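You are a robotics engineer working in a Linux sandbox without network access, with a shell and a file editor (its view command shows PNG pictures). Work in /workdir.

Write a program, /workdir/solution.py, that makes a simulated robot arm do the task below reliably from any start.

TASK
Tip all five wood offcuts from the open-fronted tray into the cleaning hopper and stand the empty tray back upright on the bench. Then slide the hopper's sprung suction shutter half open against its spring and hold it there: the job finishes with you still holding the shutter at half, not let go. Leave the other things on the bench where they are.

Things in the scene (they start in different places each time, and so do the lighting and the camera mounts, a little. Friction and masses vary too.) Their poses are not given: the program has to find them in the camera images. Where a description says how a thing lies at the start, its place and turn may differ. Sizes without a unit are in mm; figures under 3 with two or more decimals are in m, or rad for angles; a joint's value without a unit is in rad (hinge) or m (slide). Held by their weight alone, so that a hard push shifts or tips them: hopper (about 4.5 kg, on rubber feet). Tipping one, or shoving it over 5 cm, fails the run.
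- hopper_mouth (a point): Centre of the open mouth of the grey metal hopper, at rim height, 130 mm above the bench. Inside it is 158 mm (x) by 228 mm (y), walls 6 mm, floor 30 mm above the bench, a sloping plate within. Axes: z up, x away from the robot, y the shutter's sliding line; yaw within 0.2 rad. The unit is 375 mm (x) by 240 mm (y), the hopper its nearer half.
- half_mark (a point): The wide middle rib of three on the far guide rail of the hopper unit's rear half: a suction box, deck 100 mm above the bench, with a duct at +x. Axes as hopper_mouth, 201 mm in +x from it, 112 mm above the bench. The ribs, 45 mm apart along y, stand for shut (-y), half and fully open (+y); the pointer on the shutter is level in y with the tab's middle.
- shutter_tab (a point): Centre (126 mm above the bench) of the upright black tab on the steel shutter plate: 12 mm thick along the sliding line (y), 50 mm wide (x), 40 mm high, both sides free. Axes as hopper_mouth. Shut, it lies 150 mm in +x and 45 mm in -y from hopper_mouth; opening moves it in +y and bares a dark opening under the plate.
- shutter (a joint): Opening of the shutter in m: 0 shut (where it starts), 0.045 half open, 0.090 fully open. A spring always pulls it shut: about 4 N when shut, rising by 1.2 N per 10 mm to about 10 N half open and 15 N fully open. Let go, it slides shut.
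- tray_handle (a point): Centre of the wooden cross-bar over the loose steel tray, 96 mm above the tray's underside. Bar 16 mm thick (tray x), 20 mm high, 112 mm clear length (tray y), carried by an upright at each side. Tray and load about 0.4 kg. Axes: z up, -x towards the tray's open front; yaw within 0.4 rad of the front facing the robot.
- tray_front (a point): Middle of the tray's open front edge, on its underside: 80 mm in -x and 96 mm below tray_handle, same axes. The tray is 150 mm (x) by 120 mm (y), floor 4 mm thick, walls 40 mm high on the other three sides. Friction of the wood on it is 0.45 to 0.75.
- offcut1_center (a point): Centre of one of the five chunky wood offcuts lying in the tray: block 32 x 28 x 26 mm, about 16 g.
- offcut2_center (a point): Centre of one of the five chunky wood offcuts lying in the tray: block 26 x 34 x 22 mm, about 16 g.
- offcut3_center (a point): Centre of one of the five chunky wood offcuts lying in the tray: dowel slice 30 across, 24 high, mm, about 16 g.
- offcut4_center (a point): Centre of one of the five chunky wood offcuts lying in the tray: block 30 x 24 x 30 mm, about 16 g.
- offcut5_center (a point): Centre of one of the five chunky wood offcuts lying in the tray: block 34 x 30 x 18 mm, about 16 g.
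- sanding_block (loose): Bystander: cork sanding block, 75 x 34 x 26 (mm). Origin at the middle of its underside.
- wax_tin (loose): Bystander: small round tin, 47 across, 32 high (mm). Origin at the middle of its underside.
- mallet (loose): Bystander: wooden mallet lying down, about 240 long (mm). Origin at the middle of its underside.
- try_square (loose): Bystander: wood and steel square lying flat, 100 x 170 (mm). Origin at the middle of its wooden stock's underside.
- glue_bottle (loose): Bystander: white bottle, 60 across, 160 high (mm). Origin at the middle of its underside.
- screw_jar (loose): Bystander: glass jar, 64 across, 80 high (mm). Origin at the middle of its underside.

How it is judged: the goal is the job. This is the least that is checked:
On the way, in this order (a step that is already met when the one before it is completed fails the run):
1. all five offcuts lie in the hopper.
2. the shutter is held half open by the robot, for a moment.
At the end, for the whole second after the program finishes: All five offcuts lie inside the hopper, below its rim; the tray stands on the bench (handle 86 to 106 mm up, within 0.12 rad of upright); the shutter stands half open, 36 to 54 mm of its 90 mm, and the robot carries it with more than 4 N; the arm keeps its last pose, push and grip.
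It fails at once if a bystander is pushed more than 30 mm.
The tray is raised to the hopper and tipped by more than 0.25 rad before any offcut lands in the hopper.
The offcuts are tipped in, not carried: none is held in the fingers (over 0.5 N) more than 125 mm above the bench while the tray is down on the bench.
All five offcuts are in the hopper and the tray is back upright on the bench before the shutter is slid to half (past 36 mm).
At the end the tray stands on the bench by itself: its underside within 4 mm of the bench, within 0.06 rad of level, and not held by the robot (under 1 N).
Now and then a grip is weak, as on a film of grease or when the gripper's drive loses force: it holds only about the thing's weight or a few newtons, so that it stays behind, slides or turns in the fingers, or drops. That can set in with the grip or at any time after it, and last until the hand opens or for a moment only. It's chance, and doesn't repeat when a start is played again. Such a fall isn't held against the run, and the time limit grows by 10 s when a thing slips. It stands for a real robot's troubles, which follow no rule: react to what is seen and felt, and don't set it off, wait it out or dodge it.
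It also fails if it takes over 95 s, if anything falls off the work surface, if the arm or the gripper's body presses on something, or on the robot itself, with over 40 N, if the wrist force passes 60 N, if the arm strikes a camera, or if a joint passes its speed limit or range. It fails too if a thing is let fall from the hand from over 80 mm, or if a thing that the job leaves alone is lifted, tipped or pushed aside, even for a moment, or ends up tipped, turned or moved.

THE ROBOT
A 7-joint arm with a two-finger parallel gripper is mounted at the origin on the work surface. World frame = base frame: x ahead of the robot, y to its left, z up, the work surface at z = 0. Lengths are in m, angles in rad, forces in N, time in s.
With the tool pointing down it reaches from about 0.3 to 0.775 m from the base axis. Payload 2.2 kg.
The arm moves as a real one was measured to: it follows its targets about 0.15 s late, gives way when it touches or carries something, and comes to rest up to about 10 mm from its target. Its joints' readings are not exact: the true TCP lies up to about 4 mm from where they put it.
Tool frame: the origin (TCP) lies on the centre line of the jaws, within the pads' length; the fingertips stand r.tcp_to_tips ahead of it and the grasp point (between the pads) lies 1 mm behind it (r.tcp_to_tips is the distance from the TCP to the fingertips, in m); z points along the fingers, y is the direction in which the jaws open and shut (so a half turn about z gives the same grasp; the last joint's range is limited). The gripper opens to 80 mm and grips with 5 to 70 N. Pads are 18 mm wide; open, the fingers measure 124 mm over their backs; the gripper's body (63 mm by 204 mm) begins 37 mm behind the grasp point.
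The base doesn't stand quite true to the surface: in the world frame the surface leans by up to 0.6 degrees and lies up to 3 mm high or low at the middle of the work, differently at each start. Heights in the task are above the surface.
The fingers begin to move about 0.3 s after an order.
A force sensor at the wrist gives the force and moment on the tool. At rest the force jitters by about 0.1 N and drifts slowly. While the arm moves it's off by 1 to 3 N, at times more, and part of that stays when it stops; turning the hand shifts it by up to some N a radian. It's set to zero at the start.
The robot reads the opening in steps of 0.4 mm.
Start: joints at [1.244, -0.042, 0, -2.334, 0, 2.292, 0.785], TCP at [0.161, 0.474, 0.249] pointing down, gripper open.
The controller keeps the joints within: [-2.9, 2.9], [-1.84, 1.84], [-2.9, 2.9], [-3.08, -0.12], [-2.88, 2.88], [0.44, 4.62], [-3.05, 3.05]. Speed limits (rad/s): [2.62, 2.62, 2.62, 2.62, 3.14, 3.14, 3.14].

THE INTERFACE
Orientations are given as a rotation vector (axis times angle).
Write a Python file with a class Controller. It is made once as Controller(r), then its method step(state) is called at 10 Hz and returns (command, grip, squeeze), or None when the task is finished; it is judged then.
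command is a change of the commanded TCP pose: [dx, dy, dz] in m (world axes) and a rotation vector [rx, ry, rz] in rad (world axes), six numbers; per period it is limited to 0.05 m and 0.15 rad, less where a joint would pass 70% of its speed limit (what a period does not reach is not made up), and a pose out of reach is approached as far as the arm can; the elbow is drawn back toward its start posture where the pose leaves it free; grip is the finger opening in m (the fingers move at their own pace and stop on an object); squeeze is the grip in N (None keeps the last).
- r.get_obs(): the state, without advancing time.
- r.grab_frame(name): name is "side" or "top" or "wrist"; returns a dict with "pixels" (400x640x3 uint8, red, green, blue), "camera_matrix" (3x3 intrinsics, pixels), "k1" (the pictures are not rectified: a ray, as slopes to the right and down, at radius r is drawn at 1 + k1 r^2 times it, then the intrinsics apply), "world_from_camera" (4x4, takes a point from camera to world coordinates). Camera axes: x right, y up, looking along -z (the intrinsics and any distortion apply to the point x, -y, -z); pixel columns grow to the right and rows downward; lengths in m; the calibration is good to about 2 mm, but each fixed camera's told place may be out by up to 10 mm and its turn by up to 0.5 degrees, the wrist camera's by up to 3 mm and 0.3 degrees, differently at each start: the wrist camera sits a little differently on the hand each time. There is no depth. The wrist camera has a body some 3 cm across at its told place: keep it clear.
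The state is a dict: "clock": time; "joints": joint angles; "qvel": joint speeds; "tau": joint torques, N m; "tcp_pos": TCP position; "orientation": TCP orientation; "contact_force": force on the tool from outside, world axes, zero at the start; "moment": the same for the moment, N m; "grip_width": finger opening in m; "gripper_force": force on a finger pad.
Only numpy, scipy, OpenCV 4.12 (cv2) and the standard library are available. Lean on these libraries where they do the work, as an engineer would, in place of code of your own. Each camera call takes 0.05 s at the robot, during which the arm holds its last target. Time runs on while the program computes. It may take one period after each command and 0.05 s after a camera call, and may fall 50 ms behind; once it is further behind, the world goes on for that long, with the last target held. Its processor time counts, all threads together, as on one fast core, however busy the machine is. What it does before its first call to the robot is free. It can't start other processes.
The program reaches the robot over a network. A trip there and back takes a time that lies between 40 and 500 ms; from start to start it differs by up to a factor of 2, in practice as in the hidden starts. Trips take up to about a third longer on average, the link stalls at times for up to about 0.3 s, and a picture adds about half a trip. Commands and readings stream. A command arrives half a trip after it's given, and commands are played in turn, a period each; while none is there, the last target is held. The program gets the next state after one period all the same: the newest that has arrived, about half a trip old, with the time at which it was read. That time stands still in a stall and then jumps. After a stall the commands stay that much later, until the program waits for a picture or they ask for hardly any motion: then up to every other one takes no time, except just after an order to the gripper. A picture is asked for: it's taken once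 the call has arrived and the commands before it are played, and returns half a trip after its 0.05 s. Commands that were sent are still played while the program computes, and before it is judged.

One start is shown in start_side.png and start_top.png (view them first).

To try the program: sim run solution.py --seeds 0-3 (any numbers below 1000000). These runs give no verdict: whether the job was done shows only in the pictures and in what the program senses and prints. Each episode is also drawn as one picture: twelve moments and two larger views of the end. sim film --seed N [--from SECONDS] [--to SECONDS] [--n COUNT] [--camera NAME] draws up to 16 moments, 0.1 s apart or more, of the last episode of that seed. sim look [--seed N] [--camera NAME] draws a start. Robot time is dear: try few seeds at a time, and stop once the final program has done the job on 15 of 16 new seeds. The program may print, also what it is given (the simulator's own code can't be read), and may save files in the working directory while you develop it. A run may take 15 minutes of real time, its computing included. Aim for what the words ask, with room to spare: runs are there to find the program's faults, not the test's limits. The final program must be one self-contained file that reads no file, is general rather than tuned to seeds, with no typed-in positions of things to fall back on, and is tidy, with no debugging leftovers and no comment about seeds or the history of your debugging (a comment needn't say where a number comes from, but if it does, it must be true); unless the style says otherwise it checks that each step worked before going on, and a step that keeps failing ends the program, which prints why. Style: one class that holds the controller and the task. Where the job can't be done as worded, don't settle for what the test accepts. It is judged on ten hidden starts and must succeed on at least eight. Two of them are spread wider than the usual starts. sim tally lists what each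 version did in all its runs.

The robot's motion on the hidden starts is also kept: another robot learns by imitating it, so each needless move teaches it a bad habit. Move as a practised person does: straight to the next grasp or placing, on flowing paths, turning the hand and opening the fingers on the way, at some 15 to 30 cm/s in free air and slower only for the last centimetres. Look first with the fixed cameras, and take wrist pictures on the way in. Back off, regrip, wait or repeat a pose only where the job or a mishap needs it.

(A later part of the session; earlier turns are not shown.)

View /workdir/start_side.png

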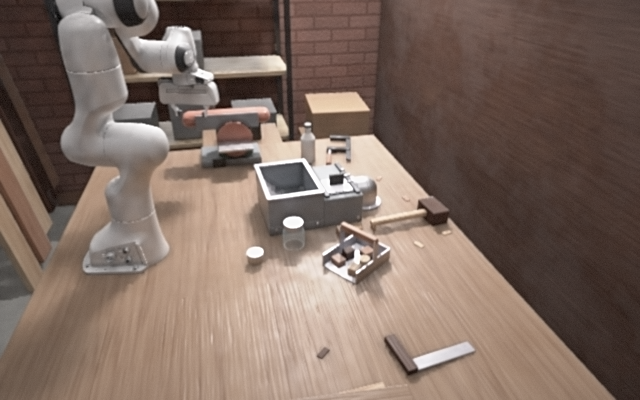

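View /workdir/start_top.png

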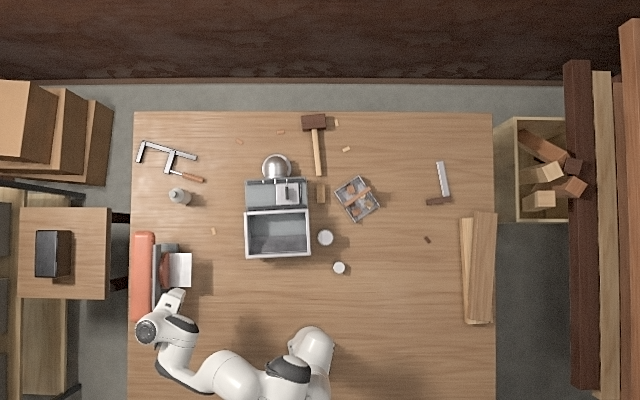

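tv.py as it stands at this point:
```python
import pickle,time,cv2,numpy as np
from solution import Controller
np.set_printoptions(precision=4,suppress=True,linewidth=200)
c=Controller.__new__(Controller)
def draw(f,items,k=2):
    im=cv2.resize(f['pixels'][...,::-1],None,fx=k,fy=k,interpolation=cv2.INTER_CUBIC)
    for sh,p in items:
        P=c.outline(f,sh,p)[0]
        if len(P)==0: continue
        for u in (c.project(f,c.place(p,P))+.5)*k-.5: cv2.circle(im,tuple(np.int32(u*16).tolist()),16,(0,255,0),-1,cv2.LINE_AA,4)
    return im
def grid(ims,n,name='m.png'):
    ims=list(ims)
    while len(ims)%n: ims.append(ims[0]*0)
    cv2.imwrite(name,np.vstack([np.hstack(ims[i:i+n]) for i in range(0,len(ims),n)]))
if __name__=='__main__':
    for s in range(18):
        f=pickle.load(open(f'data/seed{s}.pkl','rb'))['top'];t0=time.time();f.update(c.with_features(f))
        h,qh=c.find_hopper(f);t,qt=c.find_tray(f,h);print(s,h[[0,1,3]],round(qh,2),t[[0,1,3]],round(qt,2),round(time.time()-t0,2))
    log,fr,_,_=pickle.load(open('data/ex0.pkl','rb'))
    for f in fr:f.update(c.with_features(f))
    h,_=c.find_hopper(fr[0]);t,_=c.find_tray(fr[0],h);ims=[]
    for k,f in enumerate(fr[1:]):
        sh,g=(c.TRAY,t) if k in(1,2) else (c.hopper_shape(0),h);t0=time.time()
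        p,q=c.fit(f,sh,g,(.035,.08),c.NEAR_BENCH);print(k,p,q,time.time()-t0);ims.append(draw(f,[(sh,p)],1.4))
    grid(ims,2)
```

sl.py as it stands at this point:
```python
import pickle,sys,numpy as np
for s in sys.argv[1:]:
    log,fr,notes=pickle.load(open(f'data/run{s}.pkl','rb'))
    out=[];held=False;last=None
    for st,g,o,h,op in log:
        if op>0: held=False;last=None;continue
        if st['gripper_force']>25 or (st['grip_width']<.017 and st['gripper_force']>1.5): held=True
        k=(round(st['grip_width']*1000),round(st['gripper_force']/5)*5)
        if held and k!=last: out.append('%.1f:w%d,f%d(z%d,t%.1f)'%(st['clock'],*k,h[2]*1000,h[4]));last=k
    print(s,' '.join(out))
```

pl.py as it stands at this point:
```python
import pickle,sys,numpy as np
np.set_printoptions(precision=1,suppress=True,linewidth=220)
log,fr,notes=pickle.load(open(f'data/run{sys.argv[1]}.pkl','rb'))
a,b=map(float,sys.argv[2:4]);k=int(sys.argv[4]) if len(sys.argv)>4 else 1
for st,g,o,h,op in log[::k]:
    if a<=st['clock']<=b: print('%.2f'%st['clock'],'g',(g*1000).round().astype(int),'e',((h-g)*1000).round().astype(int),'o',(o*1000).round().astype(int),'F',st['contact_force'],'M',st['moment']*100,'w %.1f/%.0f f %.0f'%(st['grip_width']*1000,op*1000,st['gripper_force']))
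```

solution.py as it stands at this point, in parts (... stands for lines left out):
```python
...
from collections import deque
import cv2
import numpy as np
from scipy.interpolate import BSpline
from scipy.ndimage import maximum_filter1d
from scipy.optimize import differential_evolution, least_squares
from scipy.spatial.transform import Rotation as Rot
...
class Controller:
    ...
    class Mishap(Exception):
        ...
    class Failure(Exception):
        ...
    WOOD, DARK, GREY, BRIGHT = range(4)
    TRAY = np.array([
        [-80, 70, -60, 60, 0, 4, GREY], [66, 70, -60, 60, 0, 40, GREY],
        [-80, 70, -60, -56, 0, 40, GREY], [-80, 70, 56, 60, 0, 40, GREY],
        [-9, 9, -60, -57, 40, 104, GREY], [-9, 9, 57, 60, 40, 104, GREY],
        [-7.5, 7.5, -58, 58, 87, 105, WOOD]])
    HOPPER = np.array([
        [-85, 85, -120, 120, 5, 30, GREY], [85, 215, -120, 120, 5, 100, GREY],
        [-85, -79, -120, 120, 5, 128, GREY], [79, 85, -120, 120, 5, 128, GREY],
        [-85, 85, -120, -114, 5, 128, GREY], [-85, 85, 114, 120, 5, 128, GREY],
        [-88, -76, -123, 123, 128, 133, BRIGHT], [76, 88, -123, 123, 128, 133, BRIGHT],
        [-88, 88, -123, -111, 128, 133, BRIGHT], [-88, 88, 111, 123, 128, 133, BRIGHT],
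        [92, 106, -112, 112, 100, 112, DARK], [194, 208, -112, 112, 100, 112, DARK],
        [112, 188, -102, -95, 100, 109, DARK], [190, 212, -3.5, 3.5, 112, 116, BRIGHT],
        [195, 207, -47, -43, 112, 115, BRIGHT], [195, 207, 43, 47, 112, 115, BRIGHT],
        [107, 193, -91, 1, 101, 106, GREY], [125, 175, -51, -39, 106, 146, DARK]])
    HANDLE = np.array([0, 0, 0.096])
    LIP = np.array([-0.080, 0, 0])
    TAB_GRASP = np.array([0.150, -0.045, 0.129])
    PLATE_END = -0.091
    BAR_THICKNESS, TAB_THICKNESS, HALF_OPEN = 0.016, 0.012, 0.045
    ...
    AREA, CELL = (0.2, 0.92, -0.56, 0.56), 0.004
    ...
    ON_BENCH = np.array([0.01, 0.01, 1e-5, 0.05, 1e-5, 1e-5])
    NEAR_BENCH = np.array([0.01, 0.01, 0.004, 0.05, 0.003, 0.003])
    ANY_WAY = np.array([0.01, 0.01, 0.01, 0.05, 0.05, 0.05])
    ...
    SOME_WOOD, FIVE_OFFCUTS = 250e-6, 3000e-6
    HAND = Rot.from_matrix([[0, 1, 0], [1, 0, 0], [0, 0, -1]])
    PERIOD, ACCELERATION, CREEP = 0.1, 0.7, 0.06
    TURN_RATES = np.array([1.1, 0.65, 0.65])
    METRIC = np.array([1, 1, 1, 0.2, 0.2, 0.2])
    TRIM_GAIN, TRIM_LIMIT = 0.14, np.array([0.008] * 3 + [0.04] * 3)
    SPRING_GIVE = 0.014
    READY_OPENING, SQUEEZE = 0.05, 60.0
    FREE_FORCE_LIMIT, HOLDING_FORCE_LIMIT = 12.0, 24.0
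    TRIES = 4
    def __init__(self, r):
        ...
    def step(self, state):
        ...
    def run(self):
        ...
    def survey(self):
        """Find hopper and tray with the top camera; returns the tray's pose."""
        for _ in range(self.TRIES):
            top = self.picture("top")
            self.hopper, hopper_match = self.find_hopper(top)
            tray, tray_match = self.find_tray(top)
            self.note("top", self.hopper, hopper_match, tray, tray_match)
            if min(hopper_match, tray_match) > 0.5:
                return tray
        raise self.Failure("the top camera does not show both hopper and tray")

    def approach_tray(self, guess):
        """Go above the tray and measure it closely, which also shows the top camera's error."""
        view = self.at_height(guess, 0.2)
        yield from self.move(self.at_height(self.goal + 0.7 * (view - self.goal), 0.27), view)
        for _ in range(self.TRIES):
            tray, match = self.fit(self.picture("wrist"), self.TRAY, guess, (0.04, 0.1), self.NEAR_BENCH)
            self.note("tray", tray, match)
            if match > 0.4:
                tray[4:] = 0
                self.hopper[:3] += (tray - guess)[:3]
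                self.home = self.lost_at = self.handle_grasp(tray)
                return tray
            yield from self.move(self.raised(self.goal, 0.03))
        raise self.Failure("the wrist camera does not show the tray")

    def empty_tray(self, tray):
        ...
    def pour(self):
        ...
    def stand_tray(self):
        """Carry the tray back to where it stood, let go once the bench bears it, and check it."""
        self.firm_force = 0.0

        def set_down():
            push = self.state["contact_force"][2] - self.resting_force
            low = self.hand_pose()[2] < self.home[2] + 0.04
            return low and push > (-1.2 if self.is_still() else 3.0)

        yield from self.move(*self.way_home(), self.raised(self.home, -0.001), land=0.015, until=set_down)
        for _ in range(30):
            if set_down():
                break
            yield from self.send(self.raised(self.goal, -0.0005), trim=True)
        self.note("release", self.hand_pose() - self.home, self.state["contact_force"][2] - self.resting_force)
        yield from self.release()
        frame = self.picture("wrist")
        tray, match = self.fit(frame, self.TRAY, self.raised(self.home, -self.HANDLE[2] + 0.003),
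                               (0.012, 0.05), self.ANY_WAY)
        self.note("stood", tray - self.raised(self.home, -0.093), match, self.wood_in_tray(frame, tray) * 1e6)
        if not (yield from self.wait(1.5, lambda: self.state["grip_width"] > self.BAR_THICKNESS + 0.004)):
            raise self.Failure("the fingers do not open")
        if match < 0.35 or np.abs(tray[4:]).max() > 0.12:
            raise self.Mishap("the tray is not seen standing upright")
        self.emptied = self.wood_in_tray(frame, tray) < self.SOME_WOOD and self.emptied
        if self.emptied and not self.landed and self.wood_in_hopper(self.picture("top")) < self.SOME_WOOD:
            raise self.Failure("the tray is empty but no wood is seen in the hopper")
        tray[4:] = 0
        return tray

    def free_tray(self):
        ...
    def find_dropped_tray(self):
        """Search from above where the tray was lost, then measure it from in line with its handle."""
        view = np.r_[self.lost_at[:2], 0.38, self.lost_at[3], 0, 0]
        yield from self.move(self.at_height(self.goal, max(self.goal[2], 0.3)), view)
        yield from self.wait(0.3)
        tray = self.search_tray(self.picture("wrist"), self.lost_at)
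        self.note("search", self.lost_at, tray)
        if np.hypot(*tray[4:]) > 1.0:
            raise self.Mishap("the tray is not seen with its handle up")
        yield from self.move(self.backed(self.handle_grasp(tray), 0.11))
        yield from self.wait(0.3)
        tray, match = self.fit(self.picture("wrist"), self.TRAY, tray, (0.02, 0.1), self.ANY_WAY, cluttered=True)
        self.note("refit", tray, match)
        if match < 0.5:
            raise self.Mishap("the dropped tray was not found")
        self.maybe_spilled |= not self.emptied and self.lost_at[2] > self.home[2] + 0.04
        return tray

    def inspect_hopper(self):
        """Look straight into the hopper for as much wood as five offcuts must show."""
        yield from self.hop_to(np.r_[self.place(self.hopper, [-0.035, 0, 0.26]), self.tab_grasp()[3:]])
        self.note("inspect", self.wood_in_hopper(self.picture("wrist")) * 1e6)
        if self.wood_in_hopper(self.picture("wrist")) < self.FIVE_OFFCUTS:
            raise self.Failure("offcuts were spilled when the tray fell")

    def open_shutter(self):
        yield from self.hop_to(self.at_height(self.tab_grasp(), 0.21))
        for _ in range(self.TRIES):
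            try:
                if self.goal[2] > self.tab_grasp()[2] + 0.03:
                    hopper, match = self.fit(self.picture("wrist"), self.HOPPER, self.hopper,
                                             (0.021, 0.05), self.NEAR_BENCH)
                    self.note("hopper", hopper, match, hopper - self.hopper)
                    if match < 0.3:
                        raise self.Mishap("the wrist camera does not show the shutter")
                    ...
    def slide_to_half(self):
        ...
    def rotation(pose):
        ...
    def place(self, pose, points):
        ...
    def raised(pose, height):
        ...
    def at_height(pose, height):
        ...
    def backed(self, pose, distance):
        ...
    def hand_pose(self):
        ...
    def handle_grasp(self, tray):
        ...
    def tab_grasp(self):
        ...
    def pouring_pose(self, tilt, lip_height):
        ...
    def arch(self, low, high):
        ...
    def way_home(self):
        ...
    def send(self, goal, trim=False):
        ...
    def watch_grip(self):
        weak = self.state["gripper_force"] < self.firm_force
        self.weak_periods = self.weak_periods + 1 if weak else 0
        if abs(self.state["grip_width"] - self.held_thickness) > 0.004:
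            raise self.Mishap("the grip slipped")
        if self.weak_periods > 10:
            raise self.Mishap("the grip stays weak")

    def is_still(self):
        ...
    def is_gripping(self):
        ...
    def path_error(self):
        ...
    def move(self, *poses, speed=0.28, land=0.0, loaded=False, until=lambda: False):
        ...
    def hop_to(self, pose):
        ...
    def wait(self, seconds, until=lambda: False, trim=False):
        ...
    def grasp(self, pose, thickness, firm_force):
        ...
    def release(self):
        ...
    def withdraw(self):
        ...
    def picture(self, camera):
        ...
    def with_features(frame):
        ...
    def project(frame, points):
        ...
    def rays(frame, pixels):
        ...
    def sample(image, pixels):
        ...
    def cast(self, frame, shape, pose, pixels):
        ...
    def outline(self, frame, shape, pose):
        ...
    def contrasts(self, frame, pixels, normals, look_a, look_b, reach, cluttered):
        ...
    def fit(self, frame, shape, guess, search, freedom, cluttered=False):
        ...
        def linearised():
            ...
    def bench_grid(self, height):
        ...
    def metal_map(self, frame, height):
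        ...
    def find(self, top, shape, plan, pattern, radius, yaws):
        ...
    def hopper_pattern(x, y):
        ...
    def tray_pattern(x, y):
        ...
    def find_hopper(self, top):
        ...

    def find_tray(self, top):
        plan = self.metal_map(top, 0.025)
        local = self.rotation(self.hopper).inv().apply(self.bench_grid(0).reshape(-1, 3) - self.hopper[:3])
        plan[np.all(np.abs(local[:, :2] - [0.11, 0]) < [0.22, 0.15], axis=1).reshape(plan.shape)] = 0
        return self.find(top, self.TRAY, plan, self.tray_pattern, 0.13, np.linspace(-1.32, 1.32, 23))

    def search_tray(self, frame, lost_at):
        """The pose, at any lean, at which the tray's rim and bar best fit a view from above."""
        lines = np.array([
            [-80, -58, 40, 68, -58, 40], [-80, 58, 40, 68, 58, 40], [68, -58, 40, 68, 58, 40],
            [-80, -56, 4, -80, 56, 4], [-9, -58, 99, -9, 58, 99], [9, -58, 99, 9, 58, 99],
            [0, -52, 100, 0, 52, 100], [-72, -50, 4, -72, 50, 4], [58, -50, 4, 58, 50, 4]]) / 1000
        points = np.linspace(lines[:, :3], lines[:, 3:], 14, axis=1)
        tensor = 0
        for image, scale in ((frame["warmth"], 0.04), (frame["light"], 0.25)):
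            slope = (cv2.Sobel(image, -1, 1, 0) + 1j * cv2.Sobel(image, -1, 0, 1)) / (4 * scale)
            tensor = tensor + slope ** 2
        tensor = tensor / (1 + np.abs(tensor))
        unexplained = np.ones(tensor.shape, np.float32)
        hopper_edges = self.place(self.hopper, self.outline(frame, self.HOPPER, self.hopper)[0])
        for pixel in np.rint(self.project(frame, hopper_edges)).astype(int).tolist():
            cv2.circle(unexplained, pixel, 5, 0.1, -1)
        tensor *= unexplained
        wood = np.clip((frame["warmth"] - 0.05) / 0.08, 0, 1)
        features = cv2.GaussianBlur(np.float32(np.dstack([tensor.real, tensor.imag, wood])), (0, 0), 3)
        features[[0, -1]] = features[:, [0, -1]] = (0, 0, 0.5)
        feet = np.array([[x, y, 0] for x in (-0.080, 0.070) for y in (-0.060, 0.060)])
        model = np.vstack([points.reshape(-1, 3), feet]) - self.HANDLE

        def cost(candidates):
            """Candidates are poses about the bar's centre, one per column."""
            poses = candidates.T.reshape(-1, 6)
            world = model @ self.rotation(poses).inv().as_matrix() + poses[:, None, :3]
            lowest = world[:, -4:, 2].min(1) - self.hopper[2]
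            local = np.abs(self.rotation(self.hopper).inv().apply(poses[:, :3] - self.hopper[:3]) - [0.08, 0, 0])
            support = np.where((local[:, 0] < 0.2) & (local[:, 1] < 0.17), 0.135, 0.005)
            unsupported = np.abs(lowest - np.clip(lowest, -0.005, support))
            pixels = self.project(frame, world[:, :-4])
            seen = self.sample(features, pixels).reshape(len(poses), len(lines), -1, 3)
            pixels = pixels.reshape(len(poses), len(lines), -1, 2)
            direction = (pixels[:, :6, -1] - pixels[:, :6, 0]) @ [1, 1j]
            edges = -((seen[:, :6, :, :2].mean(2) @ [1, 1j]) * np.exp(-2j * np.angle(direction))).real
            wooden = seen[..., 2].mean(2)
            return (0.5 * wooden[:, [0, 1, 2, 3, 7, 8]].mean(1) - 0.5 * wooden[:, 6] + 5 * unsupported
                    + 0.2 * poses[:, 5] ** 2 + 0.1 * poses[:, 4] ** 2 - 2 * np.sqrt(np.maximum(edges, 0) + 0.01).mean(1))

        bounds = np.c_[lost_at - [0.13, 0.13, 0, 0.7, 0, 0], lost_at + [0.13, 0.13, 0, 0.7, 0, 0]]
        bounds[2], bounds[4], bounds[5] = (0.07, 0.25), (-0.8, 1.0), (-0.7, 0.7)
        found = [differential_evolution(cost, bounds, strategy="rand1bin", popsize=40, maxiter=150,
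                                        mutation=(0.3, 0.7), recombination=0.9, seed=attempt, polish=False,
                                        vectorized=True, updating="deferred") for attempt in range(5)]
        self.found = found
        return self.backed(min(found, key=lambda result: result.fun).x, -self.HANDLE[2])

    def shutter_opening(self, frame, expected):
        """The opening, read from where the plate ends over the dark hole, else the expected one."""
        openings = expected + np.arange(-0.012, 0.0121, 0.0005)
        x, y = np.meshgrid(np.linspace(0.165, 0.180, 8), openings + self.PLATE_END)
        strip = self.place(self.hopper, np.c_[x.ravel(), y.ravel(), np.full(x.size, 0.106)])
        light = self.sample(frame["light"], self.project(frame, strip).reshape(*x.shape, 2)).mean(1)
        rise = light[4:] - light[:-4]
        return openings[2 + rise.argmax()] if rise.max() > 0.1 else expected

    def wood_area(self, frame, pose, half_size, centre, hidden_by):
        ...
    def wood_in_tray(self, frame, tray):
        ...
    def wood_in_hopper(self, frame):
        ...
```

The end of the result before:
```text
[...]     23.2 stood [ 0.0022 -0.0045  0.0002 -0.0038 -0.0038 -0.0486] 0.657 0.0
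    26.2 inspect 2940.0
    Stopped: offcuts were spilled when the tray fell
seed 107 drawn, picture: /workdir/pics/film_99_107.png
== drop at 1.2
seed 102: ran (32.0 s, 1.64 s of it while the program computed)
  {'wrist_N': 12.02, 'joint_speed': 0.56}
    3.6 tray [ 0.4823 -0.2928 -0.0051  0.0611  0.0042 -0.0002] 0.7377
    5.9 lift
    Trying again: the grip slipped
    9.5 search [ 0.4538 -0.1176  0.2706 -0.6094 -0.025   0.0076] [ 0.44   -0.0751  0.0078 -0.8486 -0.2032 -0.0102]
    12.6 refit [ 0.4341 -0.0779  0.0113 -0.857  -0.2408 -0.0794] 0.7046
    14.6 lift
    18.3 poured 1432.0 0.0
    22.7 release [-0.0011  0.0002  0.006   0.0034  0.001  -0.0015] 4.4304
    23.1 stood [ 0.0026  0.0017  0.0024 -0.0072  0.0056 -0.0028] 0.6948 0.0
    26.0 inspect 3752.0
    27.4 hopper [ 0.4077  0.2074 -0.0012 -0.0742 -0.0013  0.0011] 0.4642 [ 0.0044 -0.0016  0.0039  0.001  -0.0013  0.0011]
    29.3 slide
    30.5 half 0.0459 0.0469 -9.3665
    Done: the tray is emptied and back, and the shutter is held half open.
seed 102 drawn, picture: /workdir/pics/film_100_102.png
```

```bash
cd /workdir; python3 - <<'E'
from tv import *
ims=[]
for s,k,key in ((103,2,'search'),(103,3,'refit'),(104,2,'search'),(104,3,'refit'),(107,-1,None),(102,-3,None)):
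    log,fr,notes=pickle.load(open(f'data/run{s}.pkl','rb'));f=c.with_features(fr[k])
    it=[(c.TRAY,[n[2] for n in notes if n[2][0]==key][0][2 if key=='search' else 1])] if key else []
    ims.append(draw(f,it,1.4))
grid(ims,2)
E
```

View /workdir/m.png

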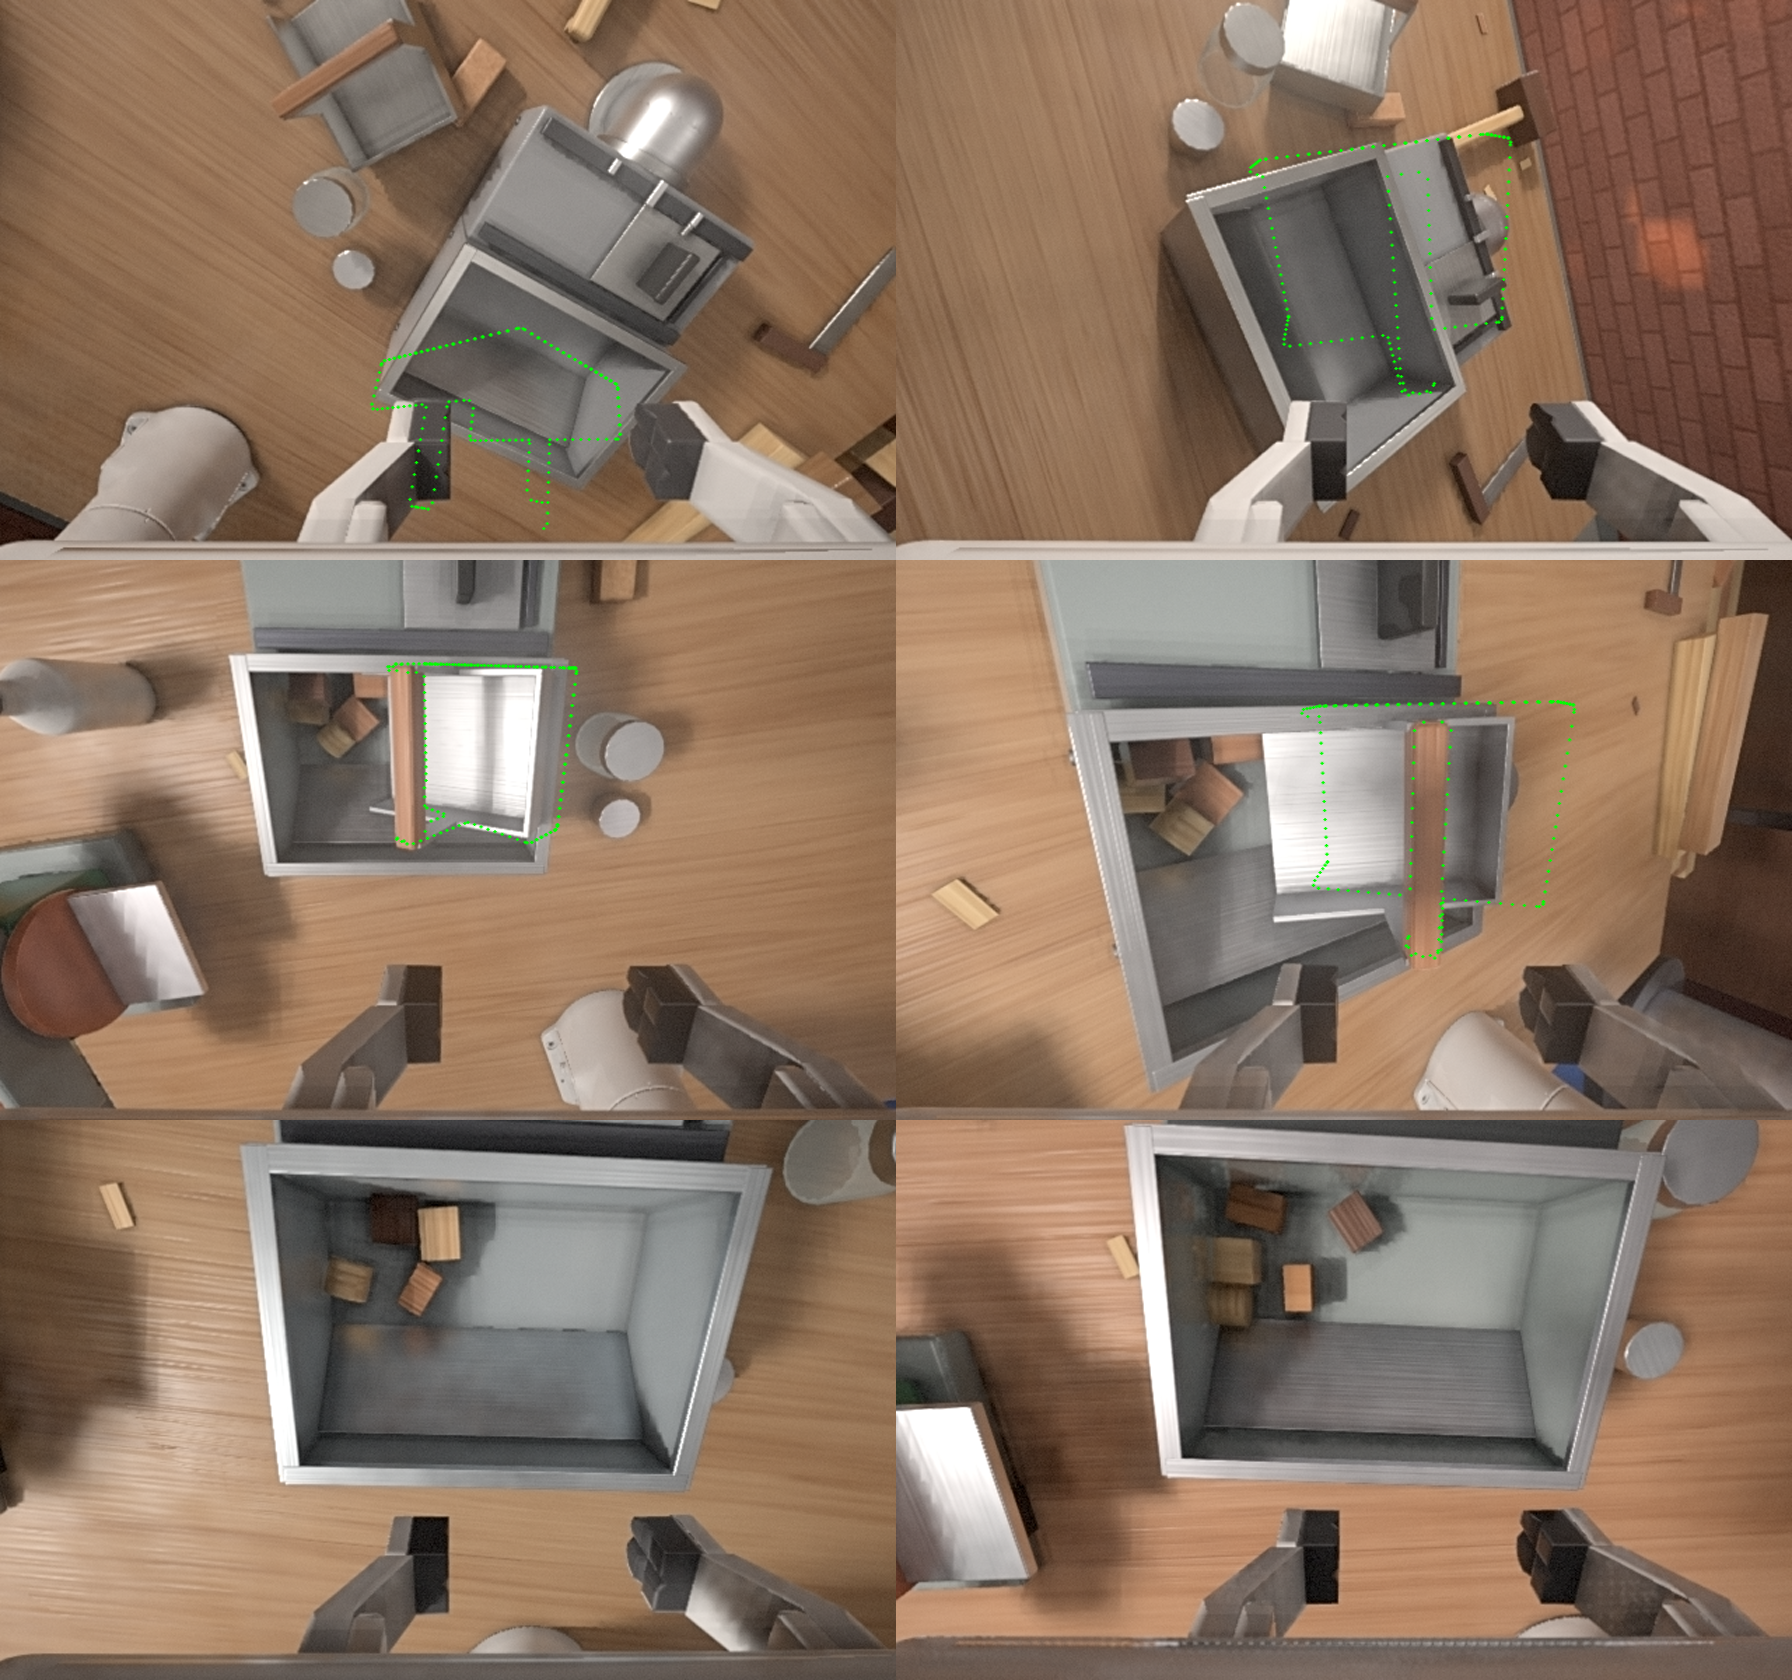

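```bash
cd /workdir; python3 - <<'E'
s=open('solution.py').read()
def R(a,b):
    global s
    assert a in s,a
    s=s.replace(a,b)
a=s.index("    def search_tray");b=s.index("    def shutter_opening")
s=s[:a]+'''    def search_features(self, frame):
        """Per pixel: edges other than the hopper's, as a vector at twice their angle, and woodenness."""
        edges = sum(((cv2.Sobel(frame[name], -1, 1, 0) + 1j * cv2.Sobel(frame[name], -1, 0, 1)) / scale) ** 2
                    for name, scale in (("warmth", 0.16), ("light", 1.0)))
        weight = np.ones(edges.shape, np.float32)
        hopper_edges = self.place(self.hopper, self.outline(frame, self.HOPPER, self.hopper)[0])
        for pixel in np.rint(self.project(frame, hopper_edges)).astype(int).tolist():
            cv2.circle(weight, pixel, 5, 0.1, -1)
        edges *= weight / (1 + np.abs(edges))
        wood = np.clip((frame["warmth"] - 0.05) / 0.08, 0, 1)
        features = cv2.GaussianBlur(np.float32(np.dstack([edges.real, edges.imag, wood])), (0, 0), 3)
        features[[0, -1]] = features[:, [0, -1]] = (0, 0, 0.5)
        return features

    def search_tray(self, frames, centre, spread, restarts):
        """The tray's pose, at any lean, that best fits the frames; centre and spread bound its handle."""
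        rim = [[-80, -58, 40, 68, -58, 40], [-80, 58, 40, 68, 58, 40], [68, -58, 40, 68, 58, 40],
               [-80, -56, 4, -80, 56, 4]]
        bar_sides = [[-9, -58, 99, -9, 58, 99], [9, -58, 99, 9, 58, 99]]
        bar_middle = [[0, -52, 100, 0, 52, 100]]
        floor = [[-72, -50, 4, -72, 50, 4], [58, -50, 4, 58, 50, 4]]
        lines = np.array(rim + bar_sides + bar_middle + floor) / 1000
        wood_costs = np.array([1, 1, 1, 1, 0, 0, -6, 1, 1]) / 12
        feet = [[x, y, 0] for x in (-0.080, 0.070) for y in (-0.060, 0.060)]
        points = np.vstack([np.linspace(lines[:, :3], lines[:, 3:], 14, axis=1).reshape(-1, 3), feet])
        views = [(frame, self.search_features(frame)) for frame in frames]

        def cost(candidates):
            poses = candidates.T.reshape(-1, 6)
            world = (points - self.HANDLE) @ self.rotation(poses).inv().as_matrix() + poses[:, None, :3]
            local = self.rotation(self.hopper).inv().apply(poses[:, :3] - self.hopper[:3])
            over_hopper = np.all(np.abs(local[:, :2] - [0.08, 0]) < [0.2, 0.17], axis=1)
            lowest = world[:, -4:, 2].min(1) - self.hopper[2]
            unsupported = np.abs(lowest - np.clip(lowest, -0.005, np.where(over_hopper, 0.135, 0.005)))
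            total = 5 * unsupported + poses[:, 4:] ** 2 @ [0.1, 0.2]
            for frame, features in views:
                pixels = self.project(frame, world[:, :-4])
                seen = self.sample(features, pixels).reshape(len(poses), len(lines), -1, 3).mean(2)
                pixels = pixels.reshape(len(poses), len(lines), -1, 2)
                angle = np.angle((pixels[:, :6, -1] - pixels[:, :6, 0]) @ [1, 1j])
                aligned = -((seen[:, :6, :2] @ [1, 1j]) * np.exp(-2j * angle)).real
                total += seen[..., 2] @ wood_costs - 2 * np.sqrt(np.maximum(aligned, 0) + 0.01).mean(1)
            return total

        found = [differential_evolution(cost, np.c_[centre - spread, centre + spread], strategy="rand1bin",
                                        popsize=40, maxiter=150, mutation=(0.3, 0.7), polish=False,
                                        recombination=0.9, vectorized=True, updating="deferred")
                 for _ in range(restarts)]
        return self.backed(min(found, key=lambda result: result.fun).x, -self.HANDLE[2])

'''+s[b:]
a=s.index("        view = np.r_[self.lost_at[:2]");b=s.index("        self.maybe_spilled |=")
s=s[:a]+'''        self.maybe_spilled |= not self.emptied and self.lost_at[2] > self.home[2] + 0.04
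        x, y, _, yaw = self.lost_at[:4]
        # Should this search fail, the next is made further back along the way the tray came.
        self.lost_at = (self.lost_at + self.home) / 2
        yield from self.move(self.at_height(self.goal, max(self.goal[2], 0.3)), np.array([x, y, 0.38, yaw, 0, 0]))
        yield from self.wait(0.3)
        frames = [self.picture("wrist")]
        tray = self.search_tray(frames, np.array([x, y, 0.16, yaw, 0.1, 0]), [0.14, 0.14, 0.09, 0.7, 0.9, 0.7], 5)
        self.note("search", self.lost_at, tray)
        if np.hypot(*tray[4:]) > 1.0:
            raise self.Mishap("the tray is not seen with its handle up")
        yield from self.move(self.backed(self.handle_grasp(tray), 0.13))
        yield from self.wait(0.3)
        frames.append(self.picture("wrist"))
        tray = self.search_tray(frames, self.backed(tray, self.HANDLE[2]), [0.04, 0.04, 0.06, 0.2, 0.45, 0.45], 2)
        tray, match = self.fit(frames[-1], self.TRAY, tray, (0.004, 0.03), self.ANY_WAY / 3, cluttered=True)
        self.note("refit", tray, match)
        if match < 0.5:
            raise self.Mishap("the dropped tray was not found")
'''+s[s.index("        return tray\n",b):]
R("        if self.weak_periods > 10:\n","        tipping = self.goal[4] > 0.2\n        if self.weak_periods > 10 and not tipping:\n")
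R("np.abs(tray[4:]).max() > 0.12","np.abs(tray[4:]).max() > 0.15")
open('solution.py','w').write(s)
E
cat > t5.py <<'E'
from tv import *
import glob
for s in (104,102,107,108,101,109):
    log,fr,notes=pickle.load(open(f'data/run{s}.pkl','rb'));n=[n for n in notes if n[2][0]=='search'][0]
    c.hopper=notes[0][2][1].copy();c.hopper[:3]+=(notes[1][2][1]-notes[0][2][3])[:3]
    F=[c.with_features(fr[k]) for k in (n[1]-1,n[1])];t0=time.time()
    t=c.search_tray(F,c.backed(n[2][2],.096),[0.04, 0.04, 0.06, 0.2, 0.45, 0.45],2)
    print(s,t,*c.fit(F[1],c.TRAY,t,(.004,.03),c.ANY_WAY/3,True),time.time()-t0)
lo=np.array([-2.9,-1.84,-2.9,-3.08,-2.88,.44,-3.05]);hi=np.array([2.9,1.84,2.9,-.12,2.88,4.62,3.05])
for s in list(range(9,37))+[111,114]:
    log=pickle.load(open(f'data/run{s}.pkl','rb'))[0]
    if len(log)<9: continue
    Q=np.array([l[0]['joints'] for l in log]);Fn=np.array([np.linalg.norm(l[0]['contact_force']) for l in log]);w=np.array([l[0]['grip_width'] for l in log])
    print(s,'margin %.2f free %.1f held %.1f'%(np.minimum(Q-lo,hi-Q).min(),Fn[w>.03].max(),Fn.max()),end=' | ')
E
OMP_NUM_THREADS=1 python3 t5.py; python3 sl.py 114 24; python3 pl.py 114 13.3 14.6
```

```text
104 [ 0.4523  0.1542  0.1016 -1.7069  0.5057  0.0321] [ 0.4484  0.1533  0.0996 -1.6706  0.5044  0.0519] 0.5882352941176471 1.263031244277954
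102 [ 0.4406 -0.075   0.01   -0.8524 -0.2096  0.0117] [ 0.4402 -0.0746  0.0124 -0.8564 -0.2232 -0.0189] 0.7878787878787878 1.4217767715454102
107 [ 0.5023 -0.2491  0.0046 -0.2808  0.0047  0.0012] [ 0.5022 -0.2495  0.0035 -0.2797 -0.0044 -0.0225] 0.9195979899497487 1.3557429313659668
108 [ 0.408   0.0071  0.0241 -1.1277  0.3225  0.0043] [ 0.407   0.0094  0.0259 -1.1427  0.3052 -0.022 ] 0.8367346938775511 1.289015293121338
101 [ 0.524   0.2388  0.0005 -0.0687  0.0197  0.012 ] [ 0.5228  0.2379  0.0015 -0.0744  0.008  -0.0269] 0.9346733668341709 1.3412096500396729
109 [ 0.452   0.165   0.0044 -0.3653  0.0168  0.0058] [ 0.4509  0.1641  0.004  -0.3751  0.0098 -0.0042] 0.9289340101522843 1.3946659564971924
9 margin 0.71 free 4.3 held 14.2 | 10 margin 0.36 free 3.3 held 11.2 | 11 margin 0.20 free 3.8 held 10.5 | 12 margin 0.54 free 4.3 held 14.4 | 13 margin 0.46 free 4.1 held 12.4 | 14 margin 0.43 free 4.9 held 11.8 | 15 margin 0.24 free 3.3 held 11.8 | 16 margin 0.62 free 5.2 held 11.5 | 17 margin 0.31 free 3.5 held 11.3 | 18 margin 0.65 free 3.6 held 13.5 | 19 margin 0.63 free 4.3 held 14.0 | 20 margin 0.51 free 3.8 held 12.0 | 21 margin 0.37 free 4.0 held 12.0 | 22 margin 0.51 free 3.7 held 13.6 | 23 margin 0.30 free 3.6 held 12.9 | 24 margin 0.56 free 3.2 held 12.3 | 26 margin 0.39 free 4.1 held 12.6 | 27 margin 0.66 free 3.5 held 14.6 | 28 margin 0.37 free 3.5 held 13.1 | 29 margin 0.28 free 3.9 held 13.6 | 30 margin 0.33 free 3.8 held 12.7 | 31 margin 0.64 free 3.9 held 15.0 | 32 margin 0.48 free 3.5 held 13.1 | 33 margin 0.54 free 4.0 held 13.5 | 35 margin 0.46 free 4.0 held 12.7 | 36 margin 0.32 free 3.6 held 10.2 | 111 margin 0.33 free 3.8 held 10.7 | 114 margin 0.37 free 3.1 held 13.7 | 114 5.2:w15,f60(z97,t-0.0) 5.4:w16,f35(z96,t-0.0) 5.5:w16,f25(z97,t0.0) 5.7:w15,f60(z108,t0.0) 18.9:w12,f60(z131,t-0.0) 19.6:w12,f5(z130,t-0.0) 23.3:w14,f0(z129,t0.0) 23.4:w12,f60(z129,t0.0)
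24 4.6:w15,f60(z101,t-0.0) 20.9:w12,f60(z129,t-0.0)
13.38 g [569 125 110 128   0   0] e [ -9   1  60 -27 -32  16] o [ 2 -1  0  9  8 -4] F [ 0.8  0.4 -3.8] M [ -5.9 -12.5  -0.5] w 15.5/0 f 60
13.47 g [569 125 104 128   0   0] e [ -8  -1  40 -24 -34  16] o [ 3 -1  0 12 12 -7] F [ 1.3 -1.5 -6.3] M [-10.2 -11.9  -0.6] w 15.5/0 f 60
13.57 g [569 125  98 128   0   0] e [ -7  -1  25 -19 -32  16] o [ 4  0  0 15 17 -9] F [-0.6  0.6 -5.5] M [ -7.2 -11.4  -0.5] w 15.5/0 f 60
13.68 g [569 125  93 128   0   0] e [ -6   0  15 -14 -26  15] o [  5   0   0  17  21 -11] F [-0.9  0.8 -4.5] M [-4.2 -8.1  0. ] w 15.5/0 f 60
13.77 g [569 125  93 128   0   0] e [ -4   0  10 -10 -17  13] o [  5   0   0  17  21 -11] F [-1.6 -0.3  3.2] M [-26.1 -18.6  -2.1] w 15.5/50 f 60
13.88 g [569 125  93 128   0   0] e [-2  1 10 -6 -6  9] o [  5   0   0  17  21 -11] F [-1.6 -0.1  1.2] M [-19.9  -1.4  -1.3] w 15.5/50 f 60
13.97 g [569 125  93 128   0   0] e [-1  1  9 -4  2  6] o [  5   0   0  17  21 -11] F [-2.3  0.7  5. ] M [-11.8 -11.2  -1.8] w 15.5/50 f 60
14.07 g [569 125  93 128   0   0] e [ 1  1  8 -3  7  4] o [  5   0   0  17  21 -11] F [-1.6  0.1  4.8] M [ -6.4 -10.8  -1.3] w 15.5/50 f 60
14.16 g [569 125  93 128   0   0] e [ 1  1  8 -2  8  3] o [  5   0   0  17  21 -11] F [-1.6  0.1  5.2] M [-3.1 -5.5 -1.1] w 15.5/50 f 60
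14.47 g [569 125  98 128   0   0] e [-1  0 -4 -1  1 -2] o [  5   0   0  15  19 -10] F [-0.2 -0.1 -0.7] M [-2.8 -0.7 -0.2] w 40.4/50 f 0
14.57 g [569 125 110 126   0   0] e [ -1   0 -15   1   2  -2] o [ 4  0  0 14 17 -9] F [-0.4  0.3 -0.2] M [-2.2 -0.8  0. ] w 48.0/50 f 0
```

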